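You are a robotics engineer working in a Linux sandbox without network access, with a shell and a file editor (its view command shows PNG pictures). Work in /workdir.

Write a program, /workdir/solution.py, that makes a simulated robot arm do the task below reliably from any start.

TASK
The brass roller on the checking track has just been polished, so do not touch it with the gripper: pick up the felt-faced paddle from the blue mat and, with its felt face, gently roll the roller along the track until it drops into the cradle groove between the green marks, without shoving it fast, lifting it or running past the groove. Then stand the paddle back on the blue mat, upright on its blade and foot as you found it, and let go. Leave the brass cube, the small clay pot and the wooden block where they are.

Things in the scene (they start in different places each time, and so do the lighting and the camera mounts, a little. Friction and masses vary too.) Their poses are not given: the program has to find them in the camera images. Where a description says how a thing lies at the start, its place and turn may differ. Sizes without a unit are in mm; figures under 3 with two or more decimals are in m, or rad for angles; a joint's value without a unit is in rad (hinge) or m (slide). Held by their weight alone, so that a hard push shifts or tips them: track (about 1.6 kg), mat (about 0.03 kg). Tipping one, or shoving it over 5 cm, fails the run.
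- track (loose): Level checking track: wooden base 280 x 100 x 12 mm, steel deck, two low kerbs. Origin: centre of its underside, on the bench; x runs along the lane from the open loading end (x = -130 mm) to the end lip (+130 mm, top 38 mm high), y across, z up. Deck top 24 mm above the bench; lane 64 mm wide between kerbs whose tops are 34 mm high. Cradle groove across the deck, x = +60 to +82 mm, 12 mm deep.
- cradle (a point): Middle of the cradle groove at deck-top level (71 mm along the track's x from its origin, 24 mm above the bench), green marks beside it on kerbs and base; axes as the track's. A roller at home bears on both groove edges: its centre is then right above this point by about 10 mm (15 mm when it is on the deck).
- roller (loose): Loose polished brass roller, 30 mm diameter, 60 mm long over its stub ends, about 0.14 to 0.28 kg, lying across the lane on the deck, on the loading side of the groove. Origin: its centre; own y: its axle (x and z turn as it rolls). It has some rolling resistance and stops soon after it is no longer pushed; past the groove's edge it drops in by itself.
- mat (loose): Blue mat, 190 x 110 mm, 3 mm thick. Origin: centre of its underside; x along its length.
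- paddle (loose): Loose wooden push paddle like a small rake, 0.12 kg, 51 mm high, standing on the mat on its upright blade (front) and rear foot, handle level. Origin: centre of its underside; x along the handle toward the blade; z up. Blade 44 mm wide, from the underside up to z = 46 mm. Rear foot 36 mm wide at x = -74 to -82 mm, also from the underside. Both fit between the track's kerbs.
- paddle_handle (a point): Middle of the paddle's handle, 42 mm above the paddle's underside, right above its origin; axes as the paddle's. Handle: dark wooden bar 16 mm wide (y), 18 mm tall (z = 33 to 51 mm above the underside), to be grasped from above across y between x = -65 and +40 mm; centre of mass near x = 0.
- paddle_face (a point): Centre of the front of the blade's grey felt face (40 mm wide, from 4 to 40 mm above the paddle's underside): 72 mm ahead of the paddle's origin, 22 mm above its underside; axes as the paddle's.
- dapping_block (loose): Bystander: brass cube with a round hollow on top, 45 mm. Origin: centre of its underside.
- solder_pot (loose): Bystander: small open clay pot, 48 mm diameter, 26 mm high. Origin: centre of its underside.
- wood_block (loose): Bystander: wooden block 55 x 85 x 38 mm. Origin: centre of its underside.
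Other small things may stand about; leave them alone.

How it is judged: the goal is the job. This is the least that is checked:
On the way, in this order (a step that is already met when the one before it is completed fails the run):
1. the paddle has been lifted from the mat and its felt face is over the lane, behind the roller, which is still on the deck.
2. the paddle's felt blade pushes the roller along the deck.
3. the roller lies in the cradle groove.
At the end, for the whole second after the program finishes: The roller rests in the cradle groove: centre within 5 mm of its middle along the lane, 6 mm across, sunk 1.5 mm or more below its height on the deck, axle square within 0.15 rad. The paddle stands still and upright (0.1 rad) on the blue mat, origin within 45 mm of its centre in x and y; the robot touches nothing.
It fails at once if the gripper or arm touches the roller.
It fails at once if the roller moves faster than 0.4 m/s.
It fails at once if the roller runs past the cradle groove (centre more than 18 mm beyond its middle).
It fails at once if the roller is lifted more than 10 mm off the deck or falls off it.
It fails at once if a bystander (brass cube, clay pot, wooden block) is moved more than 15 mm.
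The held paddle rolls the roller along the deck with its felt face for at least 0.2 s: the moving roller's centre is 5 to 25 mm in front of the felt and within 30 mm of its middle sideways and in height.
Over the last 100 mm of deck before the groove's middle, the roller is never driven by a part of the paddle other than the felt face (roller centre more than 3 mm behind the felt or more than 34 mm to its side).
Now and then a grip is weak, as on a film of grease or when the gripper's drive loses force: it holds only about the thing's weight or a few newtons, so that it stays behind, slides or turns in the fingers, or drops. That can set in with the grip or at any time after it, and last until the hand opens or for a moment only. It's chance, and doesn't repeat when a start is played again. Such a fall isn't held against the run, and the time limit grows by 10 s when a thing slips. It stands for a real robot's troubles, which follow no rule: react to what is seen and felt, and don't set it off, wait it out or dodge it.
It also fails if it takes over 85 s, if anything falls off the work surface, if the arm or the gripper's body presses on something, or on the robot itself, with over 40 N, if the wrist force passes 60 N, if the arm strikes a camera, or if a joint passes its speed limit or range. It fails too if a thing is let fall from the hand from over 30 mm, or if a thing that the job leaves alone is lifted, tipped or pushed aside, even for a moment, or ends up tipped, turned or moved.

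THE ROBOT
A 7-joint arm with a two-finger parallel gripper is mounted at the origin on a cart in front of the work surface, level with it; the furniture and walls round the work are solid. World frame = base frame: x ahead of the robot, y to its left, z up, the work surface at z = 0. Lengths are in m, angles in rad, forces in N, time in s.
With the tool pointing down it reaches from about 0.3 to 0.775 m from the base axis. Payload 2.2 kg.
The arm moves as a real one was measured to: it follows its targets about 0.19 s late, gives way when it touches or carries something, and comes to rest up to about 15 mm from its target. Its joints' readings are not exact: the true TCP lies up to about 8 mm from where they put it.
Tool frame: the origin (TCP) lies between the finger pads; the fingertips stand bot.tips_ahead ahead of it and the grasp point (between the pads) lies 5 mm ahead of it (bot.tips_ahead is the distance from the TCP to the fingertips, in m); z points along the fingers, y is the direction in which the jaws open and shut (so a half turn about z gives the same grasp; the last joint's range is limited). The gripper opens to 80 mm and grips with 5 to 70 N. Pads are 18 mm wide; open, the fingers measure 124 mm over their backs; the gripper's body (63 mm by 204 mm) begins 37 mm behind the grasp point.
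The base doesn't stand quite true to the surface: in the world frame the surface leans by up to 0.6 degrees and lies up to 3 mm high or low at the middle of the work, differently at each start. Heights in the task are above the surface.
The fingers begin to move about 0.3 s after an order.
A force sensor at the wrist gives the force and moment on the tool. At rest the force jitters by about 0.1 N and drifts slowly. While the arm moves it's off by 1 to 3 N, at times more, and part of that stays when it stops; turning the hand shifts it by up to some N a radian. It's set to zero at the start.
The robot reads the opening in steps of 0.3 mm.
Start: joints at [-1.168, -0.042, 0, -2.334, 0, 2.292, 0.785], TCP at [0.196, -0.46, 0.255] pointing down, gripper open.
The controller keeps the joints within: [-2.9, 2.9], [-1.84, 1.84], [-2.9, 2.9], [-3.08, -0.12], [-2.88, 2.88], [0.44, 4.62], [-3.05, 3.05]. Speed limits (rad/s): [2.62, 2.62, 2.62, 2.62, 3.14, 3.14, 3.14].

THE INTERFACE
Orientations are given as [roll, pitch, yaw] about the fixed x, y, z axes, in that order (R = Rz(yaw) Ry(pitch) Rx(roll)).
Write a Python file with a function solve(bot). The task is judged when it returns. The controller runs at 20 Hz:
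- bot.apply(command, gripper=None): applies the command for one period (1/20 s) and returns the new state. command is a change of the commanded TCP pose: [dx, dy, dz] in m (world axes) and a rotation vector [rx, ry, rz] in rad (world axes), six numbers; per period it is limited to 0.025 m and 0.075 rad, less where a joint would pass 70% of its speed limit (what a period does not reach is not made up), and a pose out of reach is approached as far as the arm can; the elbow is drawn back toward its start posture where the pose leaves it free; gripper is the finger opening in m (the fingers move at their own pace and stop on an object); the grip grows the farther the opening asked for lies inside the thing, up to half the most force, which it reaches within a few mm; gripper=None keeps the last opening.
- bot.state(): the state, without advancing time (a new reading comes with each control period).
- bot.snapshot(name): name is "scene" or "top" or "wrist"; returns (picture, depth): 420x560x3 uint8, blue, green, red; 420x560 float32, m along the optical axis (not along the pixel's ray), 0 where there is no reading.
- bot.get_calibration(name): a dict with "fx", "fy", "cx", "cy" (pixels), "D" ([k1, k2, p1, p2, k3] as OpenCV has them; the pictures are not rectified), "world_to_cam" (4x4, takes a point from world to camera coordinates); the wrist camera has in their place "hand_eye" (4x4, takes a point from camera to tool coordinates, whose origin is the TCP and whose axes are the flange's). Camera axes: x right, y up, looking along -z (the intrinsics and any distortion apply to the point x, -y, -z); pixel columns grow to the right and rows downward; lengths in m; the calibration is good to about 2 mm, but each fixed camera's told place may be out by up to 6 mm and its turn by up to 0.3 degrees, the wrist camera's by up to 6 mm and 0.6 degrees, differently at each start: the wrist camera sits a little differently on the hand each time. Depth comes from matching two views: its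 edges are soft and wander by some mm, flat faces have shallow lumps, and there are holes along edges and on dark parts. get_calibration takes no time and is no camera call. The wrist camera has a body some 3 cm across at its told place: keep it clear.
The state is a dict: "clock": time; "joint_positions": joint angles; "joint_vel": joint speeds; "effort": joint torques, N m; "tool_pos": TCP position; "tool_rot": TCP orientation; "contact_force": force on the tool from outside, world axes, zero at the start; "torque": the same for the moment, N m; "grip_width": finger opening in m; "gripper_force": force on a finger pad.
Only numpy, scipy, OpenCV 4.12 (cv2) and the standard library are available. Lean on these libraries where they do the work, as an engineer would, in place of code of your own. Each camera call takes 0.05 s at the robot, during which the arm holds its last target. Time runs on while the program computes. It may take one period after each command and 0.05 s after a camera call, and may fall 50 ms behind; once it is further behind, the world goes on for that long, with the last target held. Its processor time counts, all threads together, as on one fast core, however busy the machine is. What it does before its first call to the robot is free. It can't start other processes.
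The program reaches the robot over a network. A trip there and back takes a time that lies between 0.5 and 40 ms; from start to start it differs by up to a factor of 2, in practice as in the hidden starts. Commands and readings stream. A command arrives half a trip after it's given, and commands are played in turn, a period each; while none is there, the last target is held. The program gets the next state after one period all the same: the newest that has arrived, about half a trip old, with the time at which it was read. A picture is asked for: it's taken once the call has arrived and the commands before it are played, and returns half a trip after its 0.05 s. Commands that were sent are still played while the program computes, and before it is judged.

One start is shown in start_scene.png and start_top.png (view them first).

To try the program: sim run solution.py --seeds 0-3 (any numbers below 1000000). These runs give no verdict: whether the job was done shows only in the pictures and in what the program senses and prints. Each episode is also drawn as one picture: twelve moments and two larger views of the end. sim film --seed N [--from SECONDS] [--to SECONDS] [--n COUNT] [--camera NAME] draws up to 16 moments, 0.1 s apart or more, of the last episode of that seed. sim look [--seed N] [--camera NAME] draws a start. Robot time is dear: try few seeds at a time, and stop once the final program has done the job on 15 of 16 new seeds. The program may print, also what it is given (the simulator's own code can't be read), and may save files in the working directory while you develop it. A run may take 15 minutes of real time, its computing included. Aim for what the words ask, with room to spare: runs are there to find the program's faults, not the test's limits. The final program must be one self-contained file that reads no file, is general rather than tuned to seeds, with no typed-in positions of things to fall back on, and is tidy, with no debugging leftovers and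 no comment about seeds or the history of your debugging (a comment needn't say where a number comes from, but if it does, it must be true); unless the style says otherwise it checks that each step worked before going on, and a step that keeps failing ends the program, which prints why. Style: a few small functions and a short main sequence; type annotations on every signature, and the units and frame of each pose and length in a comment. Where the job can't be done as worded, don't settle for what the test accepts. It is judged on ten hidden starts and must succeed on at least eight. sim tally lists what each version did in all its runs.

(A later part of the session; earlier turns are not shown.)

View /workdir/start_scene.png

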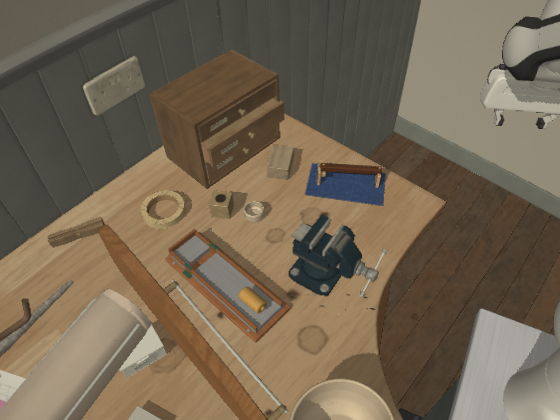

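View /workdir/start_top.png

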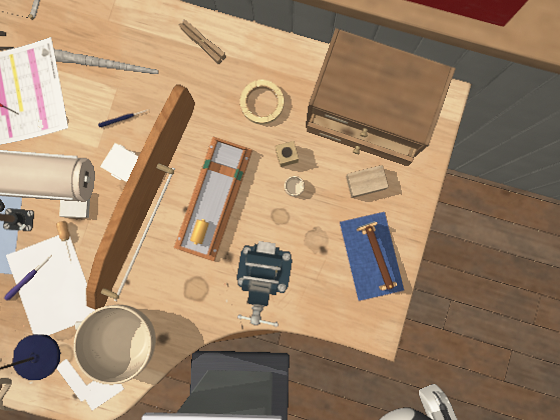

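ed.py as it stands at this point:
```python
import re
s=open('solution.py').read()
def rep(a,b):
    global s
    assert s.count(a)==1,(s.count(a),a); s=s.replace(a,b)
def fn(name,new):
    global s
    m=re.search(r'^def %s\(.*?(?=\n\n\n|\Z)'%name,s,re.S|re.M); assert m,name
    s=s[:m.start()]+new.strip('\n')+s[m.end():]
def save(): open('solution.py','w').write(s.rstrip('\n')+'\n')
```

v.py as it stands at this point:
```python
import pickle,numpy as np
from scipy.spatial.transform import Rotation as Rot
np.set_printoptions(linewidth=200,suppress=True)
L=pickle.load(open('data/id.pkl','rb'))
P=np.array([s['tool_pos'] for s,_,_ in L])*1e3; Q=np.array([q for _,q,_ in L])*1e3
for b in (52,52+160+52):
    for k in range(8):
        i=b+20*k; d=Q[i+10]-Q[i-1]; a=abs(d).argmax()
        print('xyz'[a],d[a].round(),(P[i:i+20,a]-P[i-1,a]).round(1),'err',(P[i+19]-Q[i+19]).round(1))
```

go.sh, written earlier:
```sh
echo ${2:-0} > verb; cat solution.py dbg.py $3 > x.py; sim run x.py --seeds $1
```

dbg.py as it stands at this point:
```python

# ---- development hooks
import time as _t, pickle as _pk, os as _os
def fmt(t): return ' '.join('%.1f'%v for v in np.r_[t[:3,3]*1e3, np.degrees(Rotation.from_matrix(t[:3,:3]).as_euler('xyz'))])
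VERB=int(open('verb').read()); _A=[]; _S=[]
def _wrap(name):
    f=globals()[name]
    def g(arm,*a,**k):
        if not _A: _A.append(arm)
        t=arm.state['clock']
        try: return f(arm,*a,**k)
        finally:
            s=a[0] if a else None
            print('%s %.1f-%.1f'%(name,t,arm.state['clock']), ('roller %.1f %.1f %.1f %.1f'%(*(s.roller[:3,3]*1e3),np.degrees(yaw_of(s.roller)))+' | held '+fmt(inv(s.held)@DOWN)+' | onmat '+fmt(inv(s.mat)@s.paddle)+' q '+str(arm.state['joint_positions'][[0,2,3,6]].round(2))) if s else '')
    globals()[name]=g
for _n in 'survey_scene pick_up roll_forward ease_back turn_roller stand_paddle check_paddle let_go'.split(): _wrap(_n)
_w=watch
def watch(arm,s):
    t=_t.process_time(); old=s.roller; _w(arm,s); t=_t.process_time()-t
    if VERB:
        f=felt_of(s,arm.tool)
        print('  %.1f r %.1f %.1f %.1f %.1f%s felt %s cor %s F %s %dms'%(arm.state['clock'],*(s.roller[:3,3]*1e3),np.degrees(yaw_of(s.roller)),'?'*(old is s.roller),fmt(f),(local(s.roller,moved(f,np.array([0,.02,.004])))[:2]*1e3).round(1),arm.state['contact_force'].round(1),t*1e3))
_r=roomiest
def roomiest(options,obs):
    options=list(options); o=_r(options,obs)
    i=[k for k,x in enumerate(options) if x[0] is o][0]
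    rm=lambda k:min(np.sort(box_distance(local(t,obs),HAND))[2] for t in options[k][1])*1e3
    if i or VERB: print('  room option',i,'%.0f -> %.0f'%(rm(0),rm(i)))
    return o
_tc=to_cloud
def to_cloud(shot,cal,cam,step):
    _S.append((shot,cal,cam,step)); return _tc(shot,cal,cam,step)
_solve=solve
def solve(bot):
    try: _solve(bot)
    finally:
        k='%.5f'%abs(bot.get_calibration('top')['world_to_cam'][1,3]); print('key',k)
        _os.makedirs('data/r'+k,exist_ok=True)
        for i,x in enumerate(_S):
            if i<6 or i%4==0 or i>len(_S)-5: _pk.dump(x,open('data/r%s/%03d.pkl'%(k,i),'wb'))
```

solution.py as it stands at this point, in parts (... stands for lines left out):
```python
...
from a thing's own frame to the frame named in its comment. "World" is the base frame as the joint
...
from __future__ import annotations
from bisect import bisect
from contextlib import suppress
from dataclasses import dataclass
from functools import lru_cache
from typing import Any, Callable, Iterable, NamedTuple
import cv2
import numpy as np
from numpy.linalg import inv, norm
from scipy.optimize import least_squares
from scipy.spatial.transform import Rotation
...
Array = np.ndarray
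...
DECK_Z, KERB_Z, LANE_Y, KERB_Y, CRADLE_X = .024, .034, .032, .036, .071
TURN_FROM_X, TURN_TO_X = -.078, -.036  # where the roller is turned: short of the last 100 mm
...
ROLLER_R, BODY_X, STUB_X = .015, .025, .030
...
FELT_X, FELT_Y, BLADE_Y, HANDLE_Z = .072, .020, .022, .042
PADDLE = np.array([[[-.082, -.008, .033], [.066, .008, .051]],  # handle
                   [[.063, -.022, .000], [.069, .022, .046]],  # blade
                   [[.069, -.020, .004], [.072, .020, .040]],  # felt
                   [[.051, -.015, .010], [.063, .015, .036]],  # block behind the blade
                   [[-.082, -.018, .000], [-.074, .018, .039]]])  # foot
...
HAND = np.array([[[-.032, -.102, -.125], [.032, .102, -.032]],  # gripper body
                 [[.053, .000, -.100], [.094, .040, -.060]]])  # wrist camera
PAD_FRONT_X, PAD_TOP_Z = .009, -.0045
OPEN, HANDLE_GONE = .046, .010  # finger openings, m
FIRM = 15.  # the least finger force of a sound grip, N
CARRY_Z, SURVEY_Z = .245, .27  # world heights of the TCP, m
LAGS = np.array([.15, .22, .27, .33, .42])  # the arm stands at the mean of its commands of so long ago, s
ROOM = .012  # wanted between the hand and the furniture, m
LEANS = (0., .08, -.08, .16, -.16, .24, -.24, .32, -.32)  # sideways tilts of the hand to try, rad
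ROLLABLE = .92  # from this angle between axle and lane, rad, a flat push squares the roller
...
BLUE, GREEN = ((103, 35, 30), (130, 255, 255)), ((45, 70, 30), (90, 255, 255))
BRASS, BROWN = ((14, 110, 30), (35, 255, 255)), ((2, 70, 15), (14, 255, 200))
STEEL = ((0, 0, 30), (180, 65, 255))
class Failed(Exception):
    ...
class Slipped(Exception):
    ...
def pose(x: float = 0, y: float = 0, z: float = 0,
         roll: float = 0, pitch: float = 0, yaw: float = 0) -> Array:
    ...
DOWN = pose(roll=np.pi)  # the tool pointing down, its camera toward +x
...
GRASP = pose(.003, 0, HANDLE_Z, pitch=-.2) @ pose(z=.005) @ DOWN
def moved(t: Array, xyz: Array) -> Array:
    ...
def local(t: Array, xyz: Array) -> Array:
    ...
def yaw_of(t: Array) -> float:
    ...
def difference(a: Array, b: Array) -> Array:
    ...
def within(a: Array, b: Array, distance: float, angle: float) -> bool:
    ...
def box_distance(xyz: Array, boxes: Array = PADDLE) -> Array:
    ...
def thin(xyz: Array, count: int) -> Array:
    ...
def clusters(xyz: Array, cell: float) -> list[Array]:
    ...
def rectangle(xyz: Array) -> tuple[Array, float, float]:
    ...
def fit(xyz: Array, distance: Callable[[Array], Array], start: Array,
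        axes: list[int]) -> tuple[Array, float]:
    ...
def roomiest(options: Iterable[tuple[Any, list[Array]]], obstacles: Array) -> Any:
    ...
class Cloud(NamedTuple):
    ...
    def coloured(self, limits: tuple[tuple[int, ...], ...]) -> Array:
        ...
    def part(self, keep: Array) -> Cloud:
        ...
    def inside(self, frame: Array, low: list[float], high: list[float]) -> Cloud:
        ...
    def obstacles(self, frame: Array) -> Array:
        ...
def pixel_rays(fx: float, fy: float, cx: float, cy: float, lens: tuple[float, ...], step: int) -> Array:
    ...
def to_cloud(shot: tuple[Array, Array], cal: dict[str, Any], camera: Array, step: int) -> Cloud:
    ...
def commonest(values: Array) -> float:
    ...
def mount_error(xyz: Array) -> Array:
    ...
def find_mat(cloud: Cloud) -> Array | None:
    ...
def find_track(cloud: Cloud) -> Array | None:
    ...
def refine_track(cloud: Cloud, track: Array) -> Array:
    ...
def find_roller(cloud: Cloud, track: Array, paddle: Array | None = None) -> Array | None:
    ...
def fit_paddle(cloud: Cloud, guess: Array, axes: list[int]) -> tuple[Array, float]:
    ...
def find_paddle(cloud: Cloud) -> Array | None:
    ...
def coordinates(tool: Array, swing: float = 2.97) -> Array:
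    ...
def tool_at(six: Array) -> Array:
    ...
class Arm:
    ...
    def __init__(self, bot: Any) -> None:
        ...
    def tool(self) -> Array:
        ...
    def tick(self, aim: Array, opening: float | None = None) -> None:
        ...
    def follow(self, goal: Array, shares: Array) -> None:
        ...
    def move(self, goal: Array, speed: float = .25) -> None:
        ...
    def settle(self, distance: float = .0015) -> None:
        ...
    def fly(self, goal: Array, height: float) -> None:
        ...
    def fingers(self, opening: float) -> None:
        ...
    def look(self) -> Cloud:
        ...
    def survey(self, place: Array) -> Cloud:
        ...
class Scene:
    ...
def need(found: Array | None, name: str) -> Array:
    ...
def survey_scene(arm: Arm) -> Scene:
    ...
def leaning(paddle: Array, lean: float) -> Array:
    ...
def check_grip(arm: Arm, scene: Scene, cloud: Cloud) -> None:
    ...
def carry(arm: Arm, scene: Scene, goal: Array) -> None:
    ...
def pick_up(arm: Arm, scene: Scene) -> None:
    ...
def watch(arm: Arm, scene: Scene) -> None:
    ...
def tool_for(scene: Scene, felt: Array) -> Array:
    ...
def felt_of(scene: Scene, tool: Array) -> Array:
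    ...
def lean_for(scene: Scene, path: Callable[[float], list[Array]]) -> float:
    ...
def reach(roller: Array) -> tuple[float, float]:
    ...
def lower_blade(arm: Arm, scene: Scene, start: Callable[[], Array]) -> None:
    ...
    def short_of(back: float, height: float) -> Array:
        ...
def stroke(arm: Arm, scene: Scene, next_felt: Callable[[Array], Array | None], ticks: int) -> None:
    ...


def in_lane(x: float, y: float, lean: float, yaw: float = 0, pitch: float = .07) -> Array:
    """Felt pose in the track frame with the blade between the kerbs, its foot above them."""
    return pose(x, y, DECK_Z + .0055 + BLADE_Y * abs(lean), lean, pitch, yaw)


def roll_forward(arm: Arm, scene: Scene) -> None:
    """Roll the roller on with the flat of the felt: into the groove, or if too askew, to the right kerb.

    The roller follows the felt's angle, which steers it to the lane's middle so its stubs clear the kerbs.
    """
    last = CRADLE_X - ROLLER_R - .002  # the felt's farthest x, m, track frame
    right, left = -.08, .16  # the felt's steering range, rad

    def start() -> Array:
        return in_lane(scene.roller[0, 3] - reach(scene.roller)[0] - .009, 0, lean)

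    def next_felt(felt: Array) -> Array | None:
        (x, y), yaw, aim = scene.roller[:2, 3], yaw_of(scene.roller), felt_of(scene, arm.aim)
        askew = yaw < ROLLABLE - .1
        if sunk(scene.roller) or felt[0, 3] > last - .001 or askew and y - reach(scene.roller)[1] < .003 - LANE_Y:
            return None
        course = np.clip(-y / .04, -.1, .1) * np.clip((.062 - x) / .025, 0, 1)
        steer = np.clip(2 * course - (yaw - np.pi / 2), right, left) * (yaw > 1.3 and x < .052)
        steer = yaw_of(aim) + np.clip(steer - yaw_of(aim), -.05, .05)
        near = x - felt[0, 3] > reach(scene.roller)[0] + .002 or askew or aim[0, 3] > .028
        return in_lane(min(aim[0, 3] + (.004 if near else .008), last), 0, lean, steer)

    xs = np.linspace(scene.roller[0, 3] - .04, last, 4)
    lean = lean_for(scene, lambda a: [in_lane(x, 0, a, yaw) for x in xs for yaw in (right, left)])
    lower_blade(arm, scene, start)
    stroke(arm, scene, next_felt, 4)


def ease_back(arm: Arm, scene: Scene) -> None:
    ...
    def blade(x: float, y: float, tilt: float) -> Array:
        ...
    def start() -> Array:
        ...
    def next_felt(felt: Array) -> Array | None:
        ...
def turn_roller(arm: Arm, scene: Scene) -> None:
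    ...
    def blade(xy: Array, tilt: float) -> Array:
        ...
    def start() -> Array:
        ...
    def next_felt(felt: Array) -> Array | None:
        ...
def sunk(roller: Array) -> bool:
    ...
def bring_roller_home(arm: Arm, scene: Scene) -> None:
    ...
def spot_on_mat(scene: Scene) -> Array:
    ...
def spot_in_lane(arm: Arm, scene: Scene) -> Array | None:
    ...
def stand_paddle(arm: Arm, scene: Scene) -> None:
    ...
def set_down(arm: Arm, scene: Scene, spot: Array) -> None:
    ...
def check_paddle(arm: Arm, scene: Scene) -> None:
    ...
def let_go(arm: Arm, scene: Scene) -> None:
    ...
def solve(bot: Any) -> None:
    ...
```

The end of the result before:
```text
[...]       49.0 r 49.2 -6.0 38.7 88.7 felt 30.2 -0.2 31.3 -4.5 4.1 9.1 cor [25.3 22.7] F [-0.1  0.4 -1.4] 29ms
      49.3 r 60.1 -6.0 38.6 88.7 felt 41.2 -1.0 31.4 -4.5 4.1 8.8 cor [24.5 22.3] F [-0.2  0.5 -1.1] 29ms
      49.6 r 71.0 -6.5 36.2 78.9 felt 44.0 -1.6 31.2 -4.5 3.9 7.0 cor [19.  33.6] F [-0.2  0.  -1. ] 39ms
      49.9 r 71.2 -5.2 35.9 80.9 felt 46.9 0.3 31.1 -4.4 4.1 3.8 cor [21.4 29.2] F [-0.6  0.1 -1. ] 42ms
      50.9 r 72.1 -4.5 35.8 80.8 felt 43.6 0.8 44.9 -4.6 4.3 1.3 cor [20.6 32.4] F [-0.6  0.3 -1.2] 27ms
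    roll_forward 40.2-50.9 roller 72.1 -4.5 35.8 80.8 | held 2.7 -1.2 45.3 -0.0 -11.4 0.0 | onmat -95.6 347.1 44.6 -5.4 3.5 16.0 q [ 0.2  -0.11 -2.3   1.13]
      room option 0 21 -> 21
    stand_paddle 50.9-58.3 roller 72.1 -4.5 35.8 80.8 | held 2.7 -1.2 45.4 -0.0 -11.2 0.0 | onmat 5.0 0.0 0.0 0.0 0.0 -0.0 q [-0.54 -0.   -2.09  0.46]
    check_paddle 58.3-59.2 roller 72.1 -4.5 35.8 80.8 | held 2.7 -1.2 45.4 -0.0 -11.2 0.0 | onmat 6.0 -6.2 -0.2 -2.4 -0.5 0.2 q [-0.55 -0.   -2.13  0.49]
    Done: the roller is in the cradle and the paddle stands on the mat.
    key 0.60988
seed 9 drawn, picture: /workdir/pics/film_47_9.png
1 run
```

```bash
cd /workdir; python3 - <<'E'
import ed; from ed import *
fn('roll_forward','''
def roll_forward(arm: Arm, scene: Scene) -> None:
    """Roll the roller on with the flat of the felt: into the groove, or if too askew, to the right kerb."""
    last = CRADLE_X - ROLLER_R - .002  # the felt's farthest x, m, track frame

    def start() -> Array:
        return in_lane(scene.roller[0, 3] - reach(scene.roller)[0] - .009, 0, lean)

    def next_felt(felt: Array) -> Array | None:
        (x, y), aim = scene.roller[:2, 3], felt_of(scene, arm.aim)[0, 3]
        askew = yaw_of(scene.roller) < ROLLABLE - .1
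        if sunk(scene.roller) or felt[0, 3] > last - .001 or askew and y - reach(scene.roller)[1] < .003 - LANE_Y:
            return None
        gently = x - felt[0, 3] > reach(scene.roller)[0] + .002 or askew or aim > .030
        return in_lane(min(aim + (.004 if gently else .009), last), 0, lean)

    xs = np.linspace(scene.roller[0, 3] - .04, last, 4)
    lean = lean_for(scene, lambda a: [in_lane(x, 0, a) for x in xs])
    lower_blade(arm, scene, start)
    stroke(arm, scene, next_felt, 4)
''')
save()
E
sed -i "s/print('%s %.1f-%.1f'%(name,t,arm.state\['clock'\]), /print('%s %.1f-%.1f'%(name,t,arm.state['clock']), /" dbg.py
bash go.sh 11-13 0; bash go.sh 17-18 0;
```

```text
seed 11: ran (65.81 s)
  peaks (forces smoothed over 0.04 s; joint_speed as a share of its limit): {'wrist_N': 12.28, 'joint_speed': 0.65}
  printed:
    survey_scene 0.0-3.6 
      room option 3 2 -> 13
    pick_up 3.6-10.6 roller -63.1 1.3 38.6 89.5 | held 1.9 0.4 52.9 -0.0 -7.6 0.0 | onmat 9.7 -2.1 11.1 8.5 -3.9 4.2 q [-0.66  0.14 -2.25 -0.25]
    Taking a new grip: the paddle did not come up with the hand.
    let_go 10.6-11.4 roller -63.1 1.3 38.6 89.5 | held 1.9 0.4 52.9 -0.0 -7.6 0.0 | onmat 9.7 -2.1 11.1 8.5 -3.9 4.2 q [-0.68  0.16 -2.25 -0.24]
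      room option 1 7 -> 13
    pick_up 11.4-17.9 roller -63.1 1.3 38.6 89.5 | held 2.5 -0.4 50.7 -0.0 -9.9 -0.0 | onmat 7.3 -8.0 11.5 4.4 -1.7 4.6 q [-0.71  0.19 -2.28 -0.14]
    roll_forward 17.9-23.8 roller -67.2 1.7 38.6 90.7 | held 3.9 -0.7 48.7 -0.0 -30.0 -0.0 | onmat -81.6 385.4 49.5 -0.8 16.4 -22.5 q [ 0.13  0.08 -2.68  2.23]
    Taking a new grip: the paddle moved in the fingers.
      room option 17 -3 -> 13
    let_go 23.8-31.5 roller -67.2 1.7 38.6 90.7 | held 3.9 -0.7 48.7 -0.0 -30.0 -0.0 | onmat 5.0 -12.3 3.5 9.2 0.0 0.0 q [ 1.71 -2.29 -2.37 -0.2 ]
    pick_up 31.5-38.3 roller -67.2 1.7 38.6 90.7 | held 3.1 -1.3 46.4 -0.0 -11.0 0.0 | onmat 6.0 -18.6 13.9 -0.5 -0.8 -1.6 q [-0.49  0.01 -2.3  -0.08]
    roll_forward 38.3-44.3 roller -67.3 1.6 38.4 90.7 | held 5.2 -0.7 44.9 -0.0 -31.8 0.0 | onmat -82.1 386.9 49.3 -0.8 17.8 -23.0 q [ 0.19  0.02 -2.68  2.28]
    Taking a new grip: the paddle moved in the fingers.
      room option 39 -3 -> 11
    let_go 44.3-52.5 roller -67.3 1.6 38.4 90.7 | held 5.2 -0.7 44.9 -0.0 -31.8 0.0 | onmat 5.0 -25.1 6.9 18.3 0.0 0.0 q [ 1.54 -2.21 -2.28 -0.13]
    pick_up 52.5-59.7 roller -67.3 1.6 38.4 90.7 | held 0.3 1.4 41.5 -0.0 -13.0 -0.0 | onmat 11.2 -44.4 20.1 -0.4 0.6 -8.2 q [-0.51 -0.   -2.26  0.04]
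      room option 1 11 -> 16
    roll_forward 59.7-59.7 roller -67.3 1.6 38.4 90.7 | held 0.3 1.4 41.5 -0.0 -13.0 -0.0 | onmat 11.2 -44.4 20.1 -0.4 0.6 -8.2 q [-0.51 -0.   -2.26  0.04]
    Taking a new grip: the grip is not firm enough to carry the paddle.
      room option 9 -8 -> 13
    let_go 59.7-64.5 roller -67.3 1.6 38.4 90.7 | held 0.3 1.4 41.5 -0.0 -13.0 -0.0 | onmat 5.0 -24.1 1.8 4.6 0.0 0.0 q [-0.78  0.25 -2.27 -0.07]
    Stopped: the paddle keeps slipping.
    key 0.61903
seed 12: ran (36.53 s, 0.06 s of it while the program computed)
  peaks (forces smoothed over 0.04 s; joint_speed as a share of its limit): {'wrist_N': 19.03, 'joint_speed': 0.55}
  printed:
    survey_scene 0.0-3.6 
      room option 3 3 -> 18
    pick_up 3.6-10.9 roller -47.1 -0.4 38.5 89.8 | held 2.7 -0.5 48.1 -0.0 -11.5 0.0 | onmat -7.7 -5.1 15.9 8.8 -0.4 -0.8 q [-0.68  0.16 -2.31 -0.24]
    roll_forward 10.9-15.1 roller -47.1 -0.4 38.5 89.8 | held 6.3 0.2 31.0 -0.0 -24.4 -0.0 | onmat -53.3 370.1 90.1 -0.7 15.6 -20.8 q [-0.21  0.45 -2.69  1.74]
    Taking a new grip: the paddle moved in the fingers.
      room option 39 -6 -> 10
    let_go 15.1-22.6 roller -47.1 -0.4 38.5 89.8 | held 6.3 0.2 31.0 -0.0 -24.4 -0.0 | onmat 5.0 -25.1 6.9 18.3 0.0 0.0 q [-0.77  0.19 -2.19 -0.65]
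    pick_up 22.6-29.9 roller -47.1 -0.4 38.5 89.8 | held 2.0 -0.8 46.4 -0.0 -10.8 -0.0 | onmat 17.6 -24.0 14.9 -0.0 -1.0 -0.5 q [-0.67  0.16 -2.29  0.05]
    roll_forward 29.9-35.1 roller -51.9 -0.0 38.6 90.7 | held -10.6 0.4 27.7 -0.0 -42.6 -0.0 | onmat -42.7 372.3 58.6 0.2 26.7 -20.8 q [ 0.16  0.01 -2.65  2.33]
    Taking a new grip: the paddle moved in the fingers.
    let_go 35.1-35.1 roller -51.9 -0.0 38.6 90.7 | held -10.6 0.4 27.7 -0.0 -42.6 -0.0 | onmat -42.7 372.3 58.6 0.2 26.7 -20.8 q [ 0.16  0.01 -2.65  2.33]
    Stopped: there is no room for the hand.
    key 0.60395
seed 13: ran (33.38 s)
  peaks (forces smoothed over 0.04 s; joint_speed as a share of its limit): {'wrist_N': 2.49, 'joint_speed': 0.43}
  printed:
    survey_scene 0.0-3.6 
    pick_up 3.6-10.5 roller -68.1 1.3 38.4 89.0 | held 2.5 -0.5 47.1 -0.0 -11.2 0.0 | onmat -4.7 4.3 11.9 -0.5 -0.2 -0.5 q [-0.65  0.1  -1.94 -0.19]
    roll_forward 10.5-23.8 roller 71.2 0.6 33.0 89.7 | held 2.3 -0.6 47.2 -0.0 -11.2 0.0 | onmat 158.1 317.9 46.0 -0.8 3.3 -31.1 q [ 0.04 -0.02 -1.98  1.19]
    stand_paddle 23.8-31.2 roller 71.2 0.6 33.0 89.7 | held 2.2 -0.7 47.1 -0.0 -11.2 0.0 | onmat 5.0 0.0 0.0 0.0 0.0 -0.0 q [-0.63  0.09 -1.88 -0.19]
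    check_paddle 31.2-32.1 roller 71.2 0.6 33.0 89.7 | held 2.2 -0.7 47.1 -0.0 -11.2 0.0 | onmat 1.7 -4.8 -0.1 -1.8 0.7 0.3 q [-0.64  0.09 -1.91 -0.16]
    Done: the roller is in the cradle and the paddle stands on the mat.
    key 0.59926
seed 11 drawn, picture: /workdir/pics/film_50_11.png
seed 12 drawn, picture: /workdir/pics/film_50_12.png
seed 13 drawn, picture: /workdir/pics/film_50_13.png
3 run
seed 17: ran (41.62 s, 0.05 s of it while the program computed)
  peaks (forces smoothed over 0.04 s; joint_speed as a share of its limit): {'wrist_N': 2.53, 'joint_speed': 0.44}
  printed:
    survey_scene 0.0-3.8 
    pick_up 3.8-14.5 roller -57.4 -0.4 38.5 90.9 | held 0.4 -1.3 49.0 -0.0 -11.7 0.0 | onmat -3.0 16.7 12.1 0.4 0.3 178.9 q [-0.5  -0.02 -2.08 -2.81]
      room option 5 -5 -> 19
    roll_forward 14.5-29.2 roller 72.1 0.8 33.6 90.5 | held 0.6 -0.9 49.1 -0.0 -11.7 -0.0 | onmat 190.1 340.6 49.3 13.2 3.2 -19.5 q [-0.11  0.16 -2.03  0.87]
    stand_paddle 29.2-39.4 roller 72.1 0.8 33.6 90.5 | held 0.3 -1.3 49.0 -0.0 -11.7 -0.0 | onmat -5.0 0.0 0.0 0.0 0.0 -180.0 q [-0.53 -0.02 -2.03 -2.82]
    check_paddle 39.4-40.3 roller 72.1 0.8 33.6 90.5 | held 0.3 -1.3 49.0 -0.0 -11.7 -0.0 | onmat -5.7 -4.2 0.3 0.8 0.3 178.8 q [-0.53 -0.02 -2.03 -2.85]
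    Done: the roller is in the cradle and the paddle stands on the mat.
    key 0.59258
seed 18: ran (38.95 s)
  peaks (forces smoothed over 0.04 s; joint_speed as a share of its limit): {'wrist_N': 2.6, 'joint_speed': 0.57}
  printed:
    survey_scene 0.0-3.6 
      room option 2 6 -> 13
    pick_up 3.6-13.8 roller 3.5 0.6 38.3 89.8 | held 2.5 -1.0 49.8 -0.0 -10.8 -0.0 | onmat -3.9 -20.3 10.0 -4.3 0.1 175.4 q [-0.52  0.08 -1.8  -2.85]
      room option 2 9 -> 16
    roll_forward 13.8-26.6 roller 71.4 0.2 33.1 90.2 | held 3.5 -1.0 49.7 -0.0 -11.3 -0.0 | onmat 82.9 257.8 45.7 -4.7 2.8 -31.3 q [ 0.11 -0.07 -2.14  1.4 ]
      room option 4 -11 -> 12
    stand_paddle 26.6-36.7 roller 71.4 0.2 33.1 90.2 | held 3.1 -0.9 49.5 -0.0 -11.4 -0.0 | onmat -5.0 -24.0 0.0 0.0 0.0 180.0 q [-0.43 -0.01 -1.83 -2.83]
    check_paddle 36.7-37.6 roller 71.4 0.2 33.1 90.2 | held 3.1 -0.9 49.5 -0.0 -11.4 -0.0 | onmat -7.2 -29.4 0.0 3.2 0.6 177.7 q [-0.42 -0.01 -1.83 -2.86]
    Done: the roller is in the cradle and the paddle stands on the mat.
    key 0.61145
seed 17 drawn, picture: /workdir/pics/film_52_17.png
seed 18 drawn, picture: /workdir/pics/film_52_18.png
2 run
```

```bash
cd /workdir; sim film --seed 12 --from 13 --to 15.5 --n 4 --camera scene; cp pics/$(ls -t pics | head -1) a.png; sim film --seed 11 --from 7 --to 11.5 --n 8 --camera scene; cp pics/$(ls -t pics | head -1) b.png; cat > v.py <<'E'
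from solution import *
import pickle
F=[f'data/s{k}.pkl' for k in range(8)]+['data/t%s.pkl'%l.split()[-1] for l in open('seeds.txt') if l.startswith('seed')]
o=[]
for i in (2,11,12,19,6,13,14,21):
    d=pickle.load(open(F[i],'rb')); c=to_cloud(d['top'],d['top_cal'],inv(d['top_cal']['world_to_cam']),1); t=find_track(c)
    p=local(t,c.xyz); p=p[(abs(p[:,0]+.05)<.3)&(abs(p[:,1])<.21)]; p=p[np.argsort(p[:,2])]
    A=np.zeros((605,425,3),np.uint8); col=cv2.applyColorMap(np.clip((p[:,2]+.01)/.16*255,0,255).astype(np.uint8)[:,None],cv2.COLORMAP_TURBO)[:,0]
    u=(210-p[:,1]*1e3).astype(int); v=(250-p[:,0]*1e3).astype(int)
    for a in range(3):
        for b in range(3): A[v+a,u+b]=col
    A[50::100]=255; A[:,10::100]=255; cv2.putText(A,str(i),(20,30),0,1,(255,255,255),2); o.append(A)
cv2.imwrite('c.png',np.vstack([np.hstack(o[:4]),np.hstack(o[4:])]))
E
python3 v.py
```

View /workdir/a.png

View /workdir/b.png

View /workdir/c.png

```text
picture: /workdir/pics/part_4_12.png
picture: /workdir/pics/part_5_11.png
```

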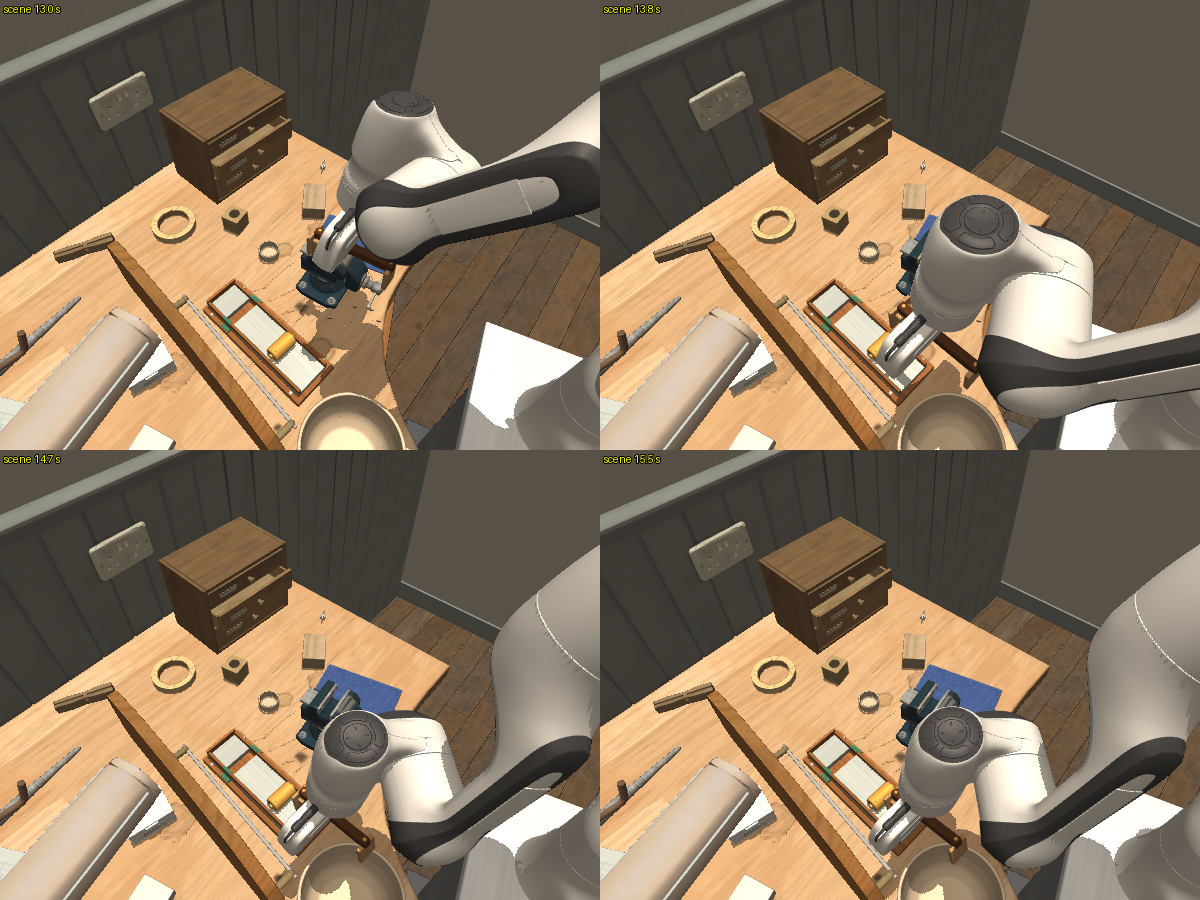

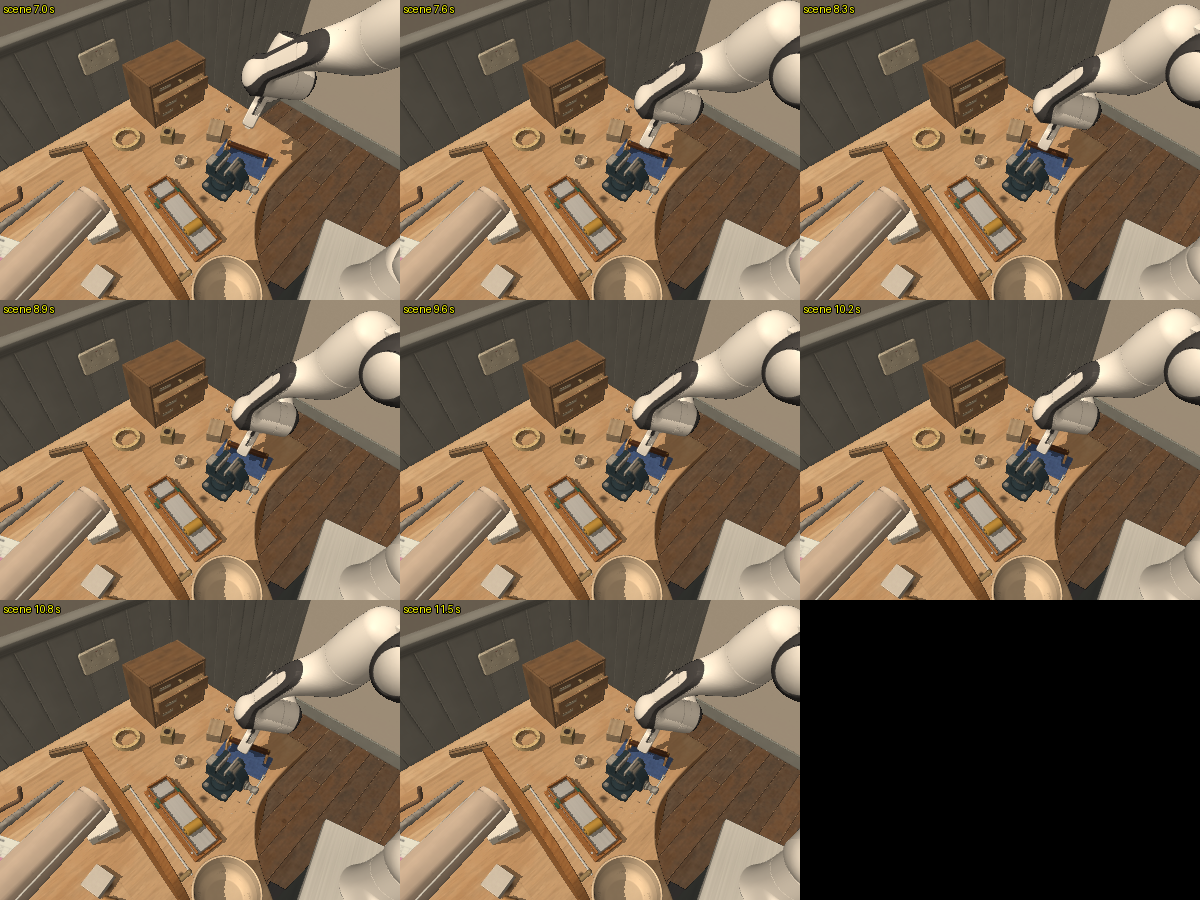

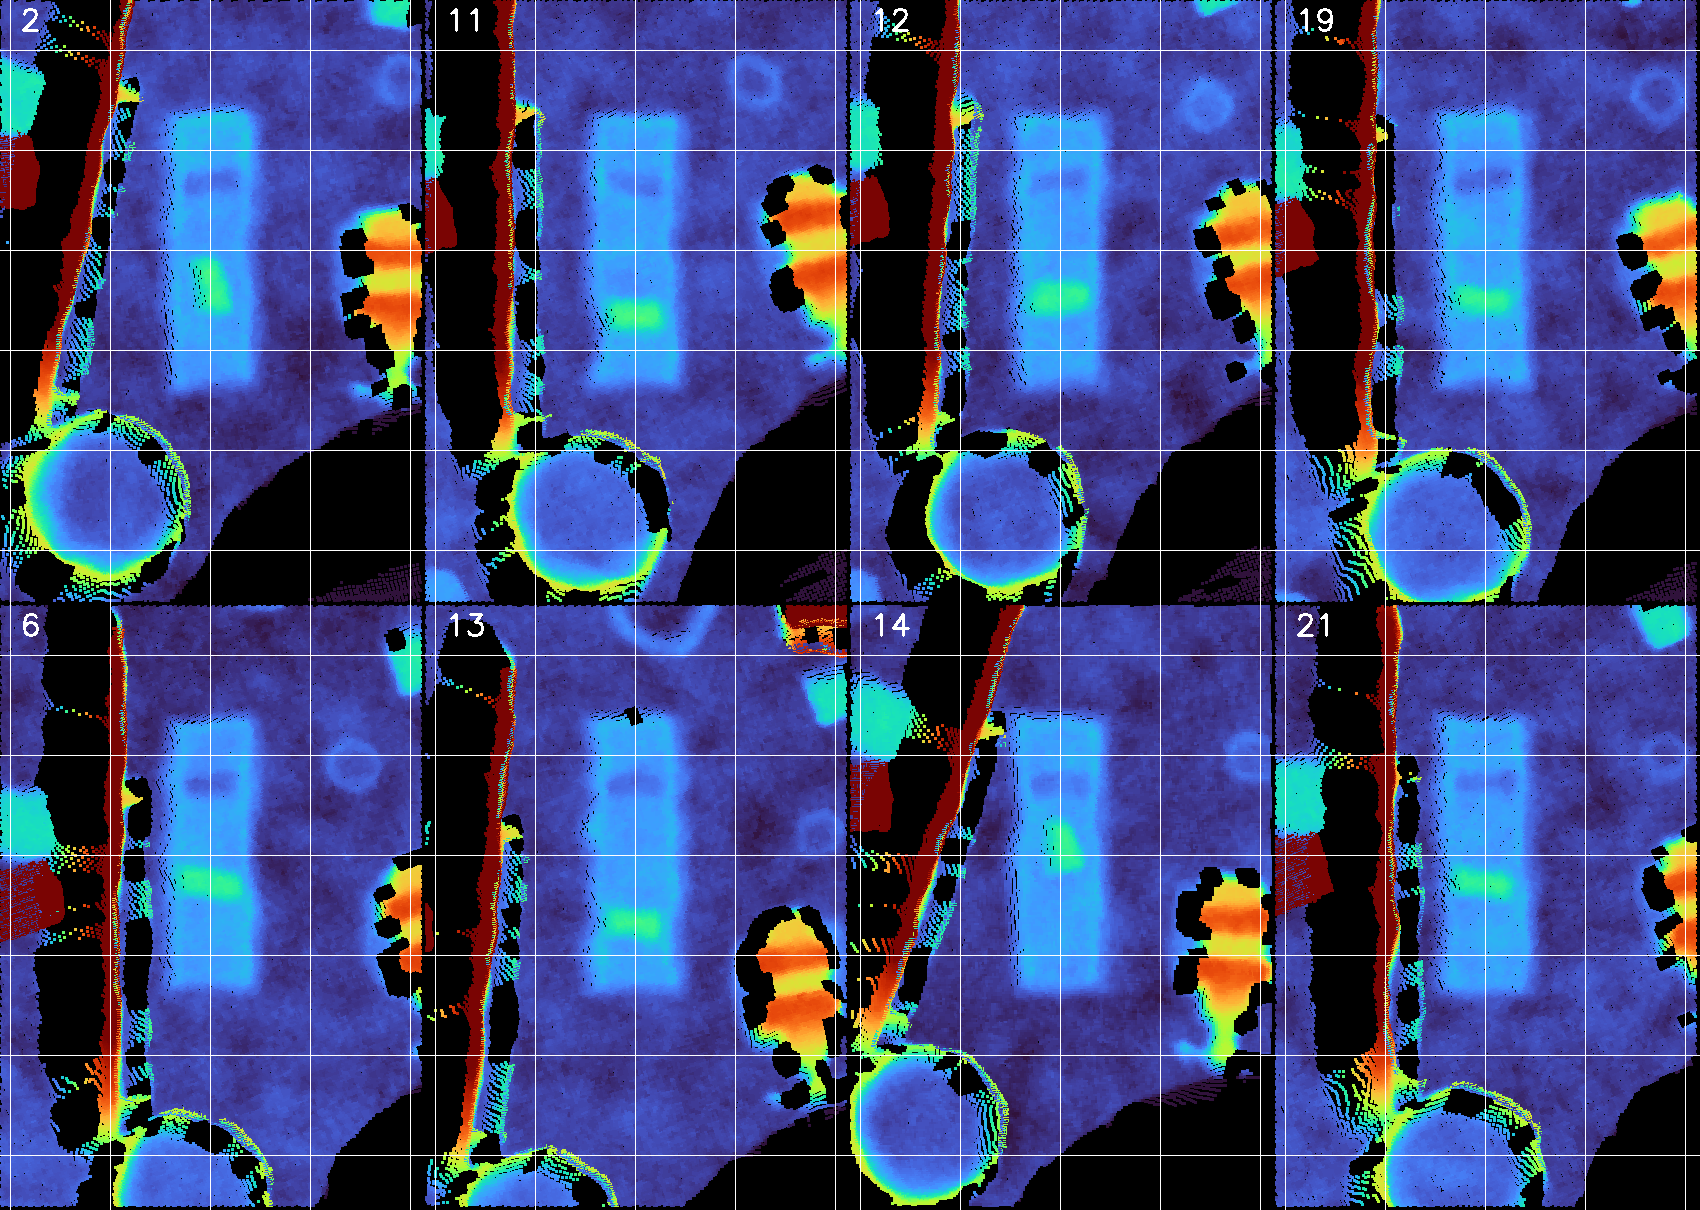

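```bash
cd /workdir; python3 - <<'E'
import ed; from ed import *
fn('to_cloud','''
def to_cloud(shot: tuple[Array, Array], cal: dict[str, Any], camera: Array, step: int) -> Cloud:
    """Coloured points of a snapshot, in the parent frame of the pose `camera`."""
    depth = cv2.medianBlur(shot[1], 3)
    if "hand_eye" in cal:  # close up, soft edges would trail false points from the fingers to the bench
        depth[cv2.morphologyEx(depth, cv2.MORPH_GRADIENT, np.ones((5, 5))) > .12 * depth] = 0
    depth = depth[::step, ::step].ravel()
    hsv = cv2.cvtColor(shot[0][::step, ::step].copy(), cv2.COLOR_BGR2HSV).reshape(-1, 3)
    rays = pixel_rays(cal["fx"], cal["fy"], cal["cx"], cal["cy"], tuple(cal["D"]), step)
    return Cloud(moved(camera, rays * depth[:, None]), hsv, camera[:3, 3]).part(depth > 0)
''')
save()
E
cat > v.py <<'E'
from solution import *
import pickle,glob
def rim(c,n):
    p=c.xyz[(norm(c.xyz[:,:2]-[.37,.21],axis=1)<.12)&(c.xyz[:,2]>.03)&(c.xyz[:,2]<.15)]
    a=np.degrees(np.arctan2(p[:,1]-.21,p[:,0]-.37))
    print(n,[(b,int(np.sort(p[abs(a-b)<10,2])[-3]*1e3)) for b in range(-150,0,20) if (abs(a-b)<10).sum()>3])
for k in ('0.60988','0.60395','0.61903'):
  for f in sorted(glob.glob('data/r%s/*'%k))[1:]:
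    c=to_cloud(*pickle.load(open(f,'rb')))
    if c.eye[2]>.25 and c.eye[1]>-.1 or f.endswith('001.pkl'): rim(c,f)
for k in range(4):
    d=pickle.load(open(f'data/s{k}.pkl','rb'))
    for n in ('top','scene'): rim(to_cloud(d[n],d[n+'_cal'],inv(d[n+'_cal']['world_to_cam']),1),n)
E
python3 v.py
```

```text
data/r0.60988/001.pkl [(-150, 80), (-130, 84), (-110, 85), (-90, 86), (-70, 83), (-50, 80), (-30, 77), (-10, 74)]
data/r0.60988/002.pkl [(-90, 42), (-70, 65), (-50, 74), (-30, 77)]
data/r0.60988/062.pkl [(-150, 95), (-130, 96), (-110, 96), (-90, 96), (-70, 96), (-50, 96), (-30, 96), (-10, 95)]
data/r0.60395/001.pkl [(-150, 67), (-130, 78), (-110, 75), (-90, 78), (-70, 78), (-50, 77), (-30, 72), (-10, 69)]
data/r0.60395/002.pkl [(-90, 69), (-70, 83), (-50, 86), (-30, 86), (-10, 82)]
data/r0.61903/001.pkl [(-150, 69), (-130, 81), (-110, 86), (-90, 82), (-70, 75), (-50, 70), (-30, 43), (-10, 66)]
data/r0.61903/002.pkl [(-90, 83), (-70, 92), (-50, 92), (-30, 91), (-10, 89)]
top [(-150, 79), (-130, 83), (-110, 87), (-90, 84), (-70, 87), (-50, 83), (-30, 83), (-10, 76)]
scene [(-150, 87), (-130, 90), (-110, 89), (-90, 90), (-70, 91), (-50, 87), (-30, 87), (-10, 88)]
top [(-150, 82), (-130, 89), (-110, 93), (-90, 90), (-70, 92), (-50, 86), (-30, 83), (-10, 82)]
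scene [(-150, 99), (-130, 100), (-110, 101), (-90, 100), (-70, 98), (-50, 98), (-30, 99), (-10, 95)]
top [(-150, 61), (-130, 68), (-110, 73), (-90, 74), (-70, 71), (-50, 75), (-30, 73), (-10, 64)]
scene [(-150, 86), (-130, 86), (-110, 86), (-90, 85), (-70, 86), (-50, 87), (-30, 83), (-10, 82)]
top [(-150, 74), (-130, 81), (-110, 85), (-90, 86), (-70, 83), (-50, 80), (-30, 74), (-10, 70)]
scene [(-150, 87), (-130, 87), (-110, 92), (-90, 88), (-70, 88), (-50, 86), (-30, 85), (-10, 86)]
```

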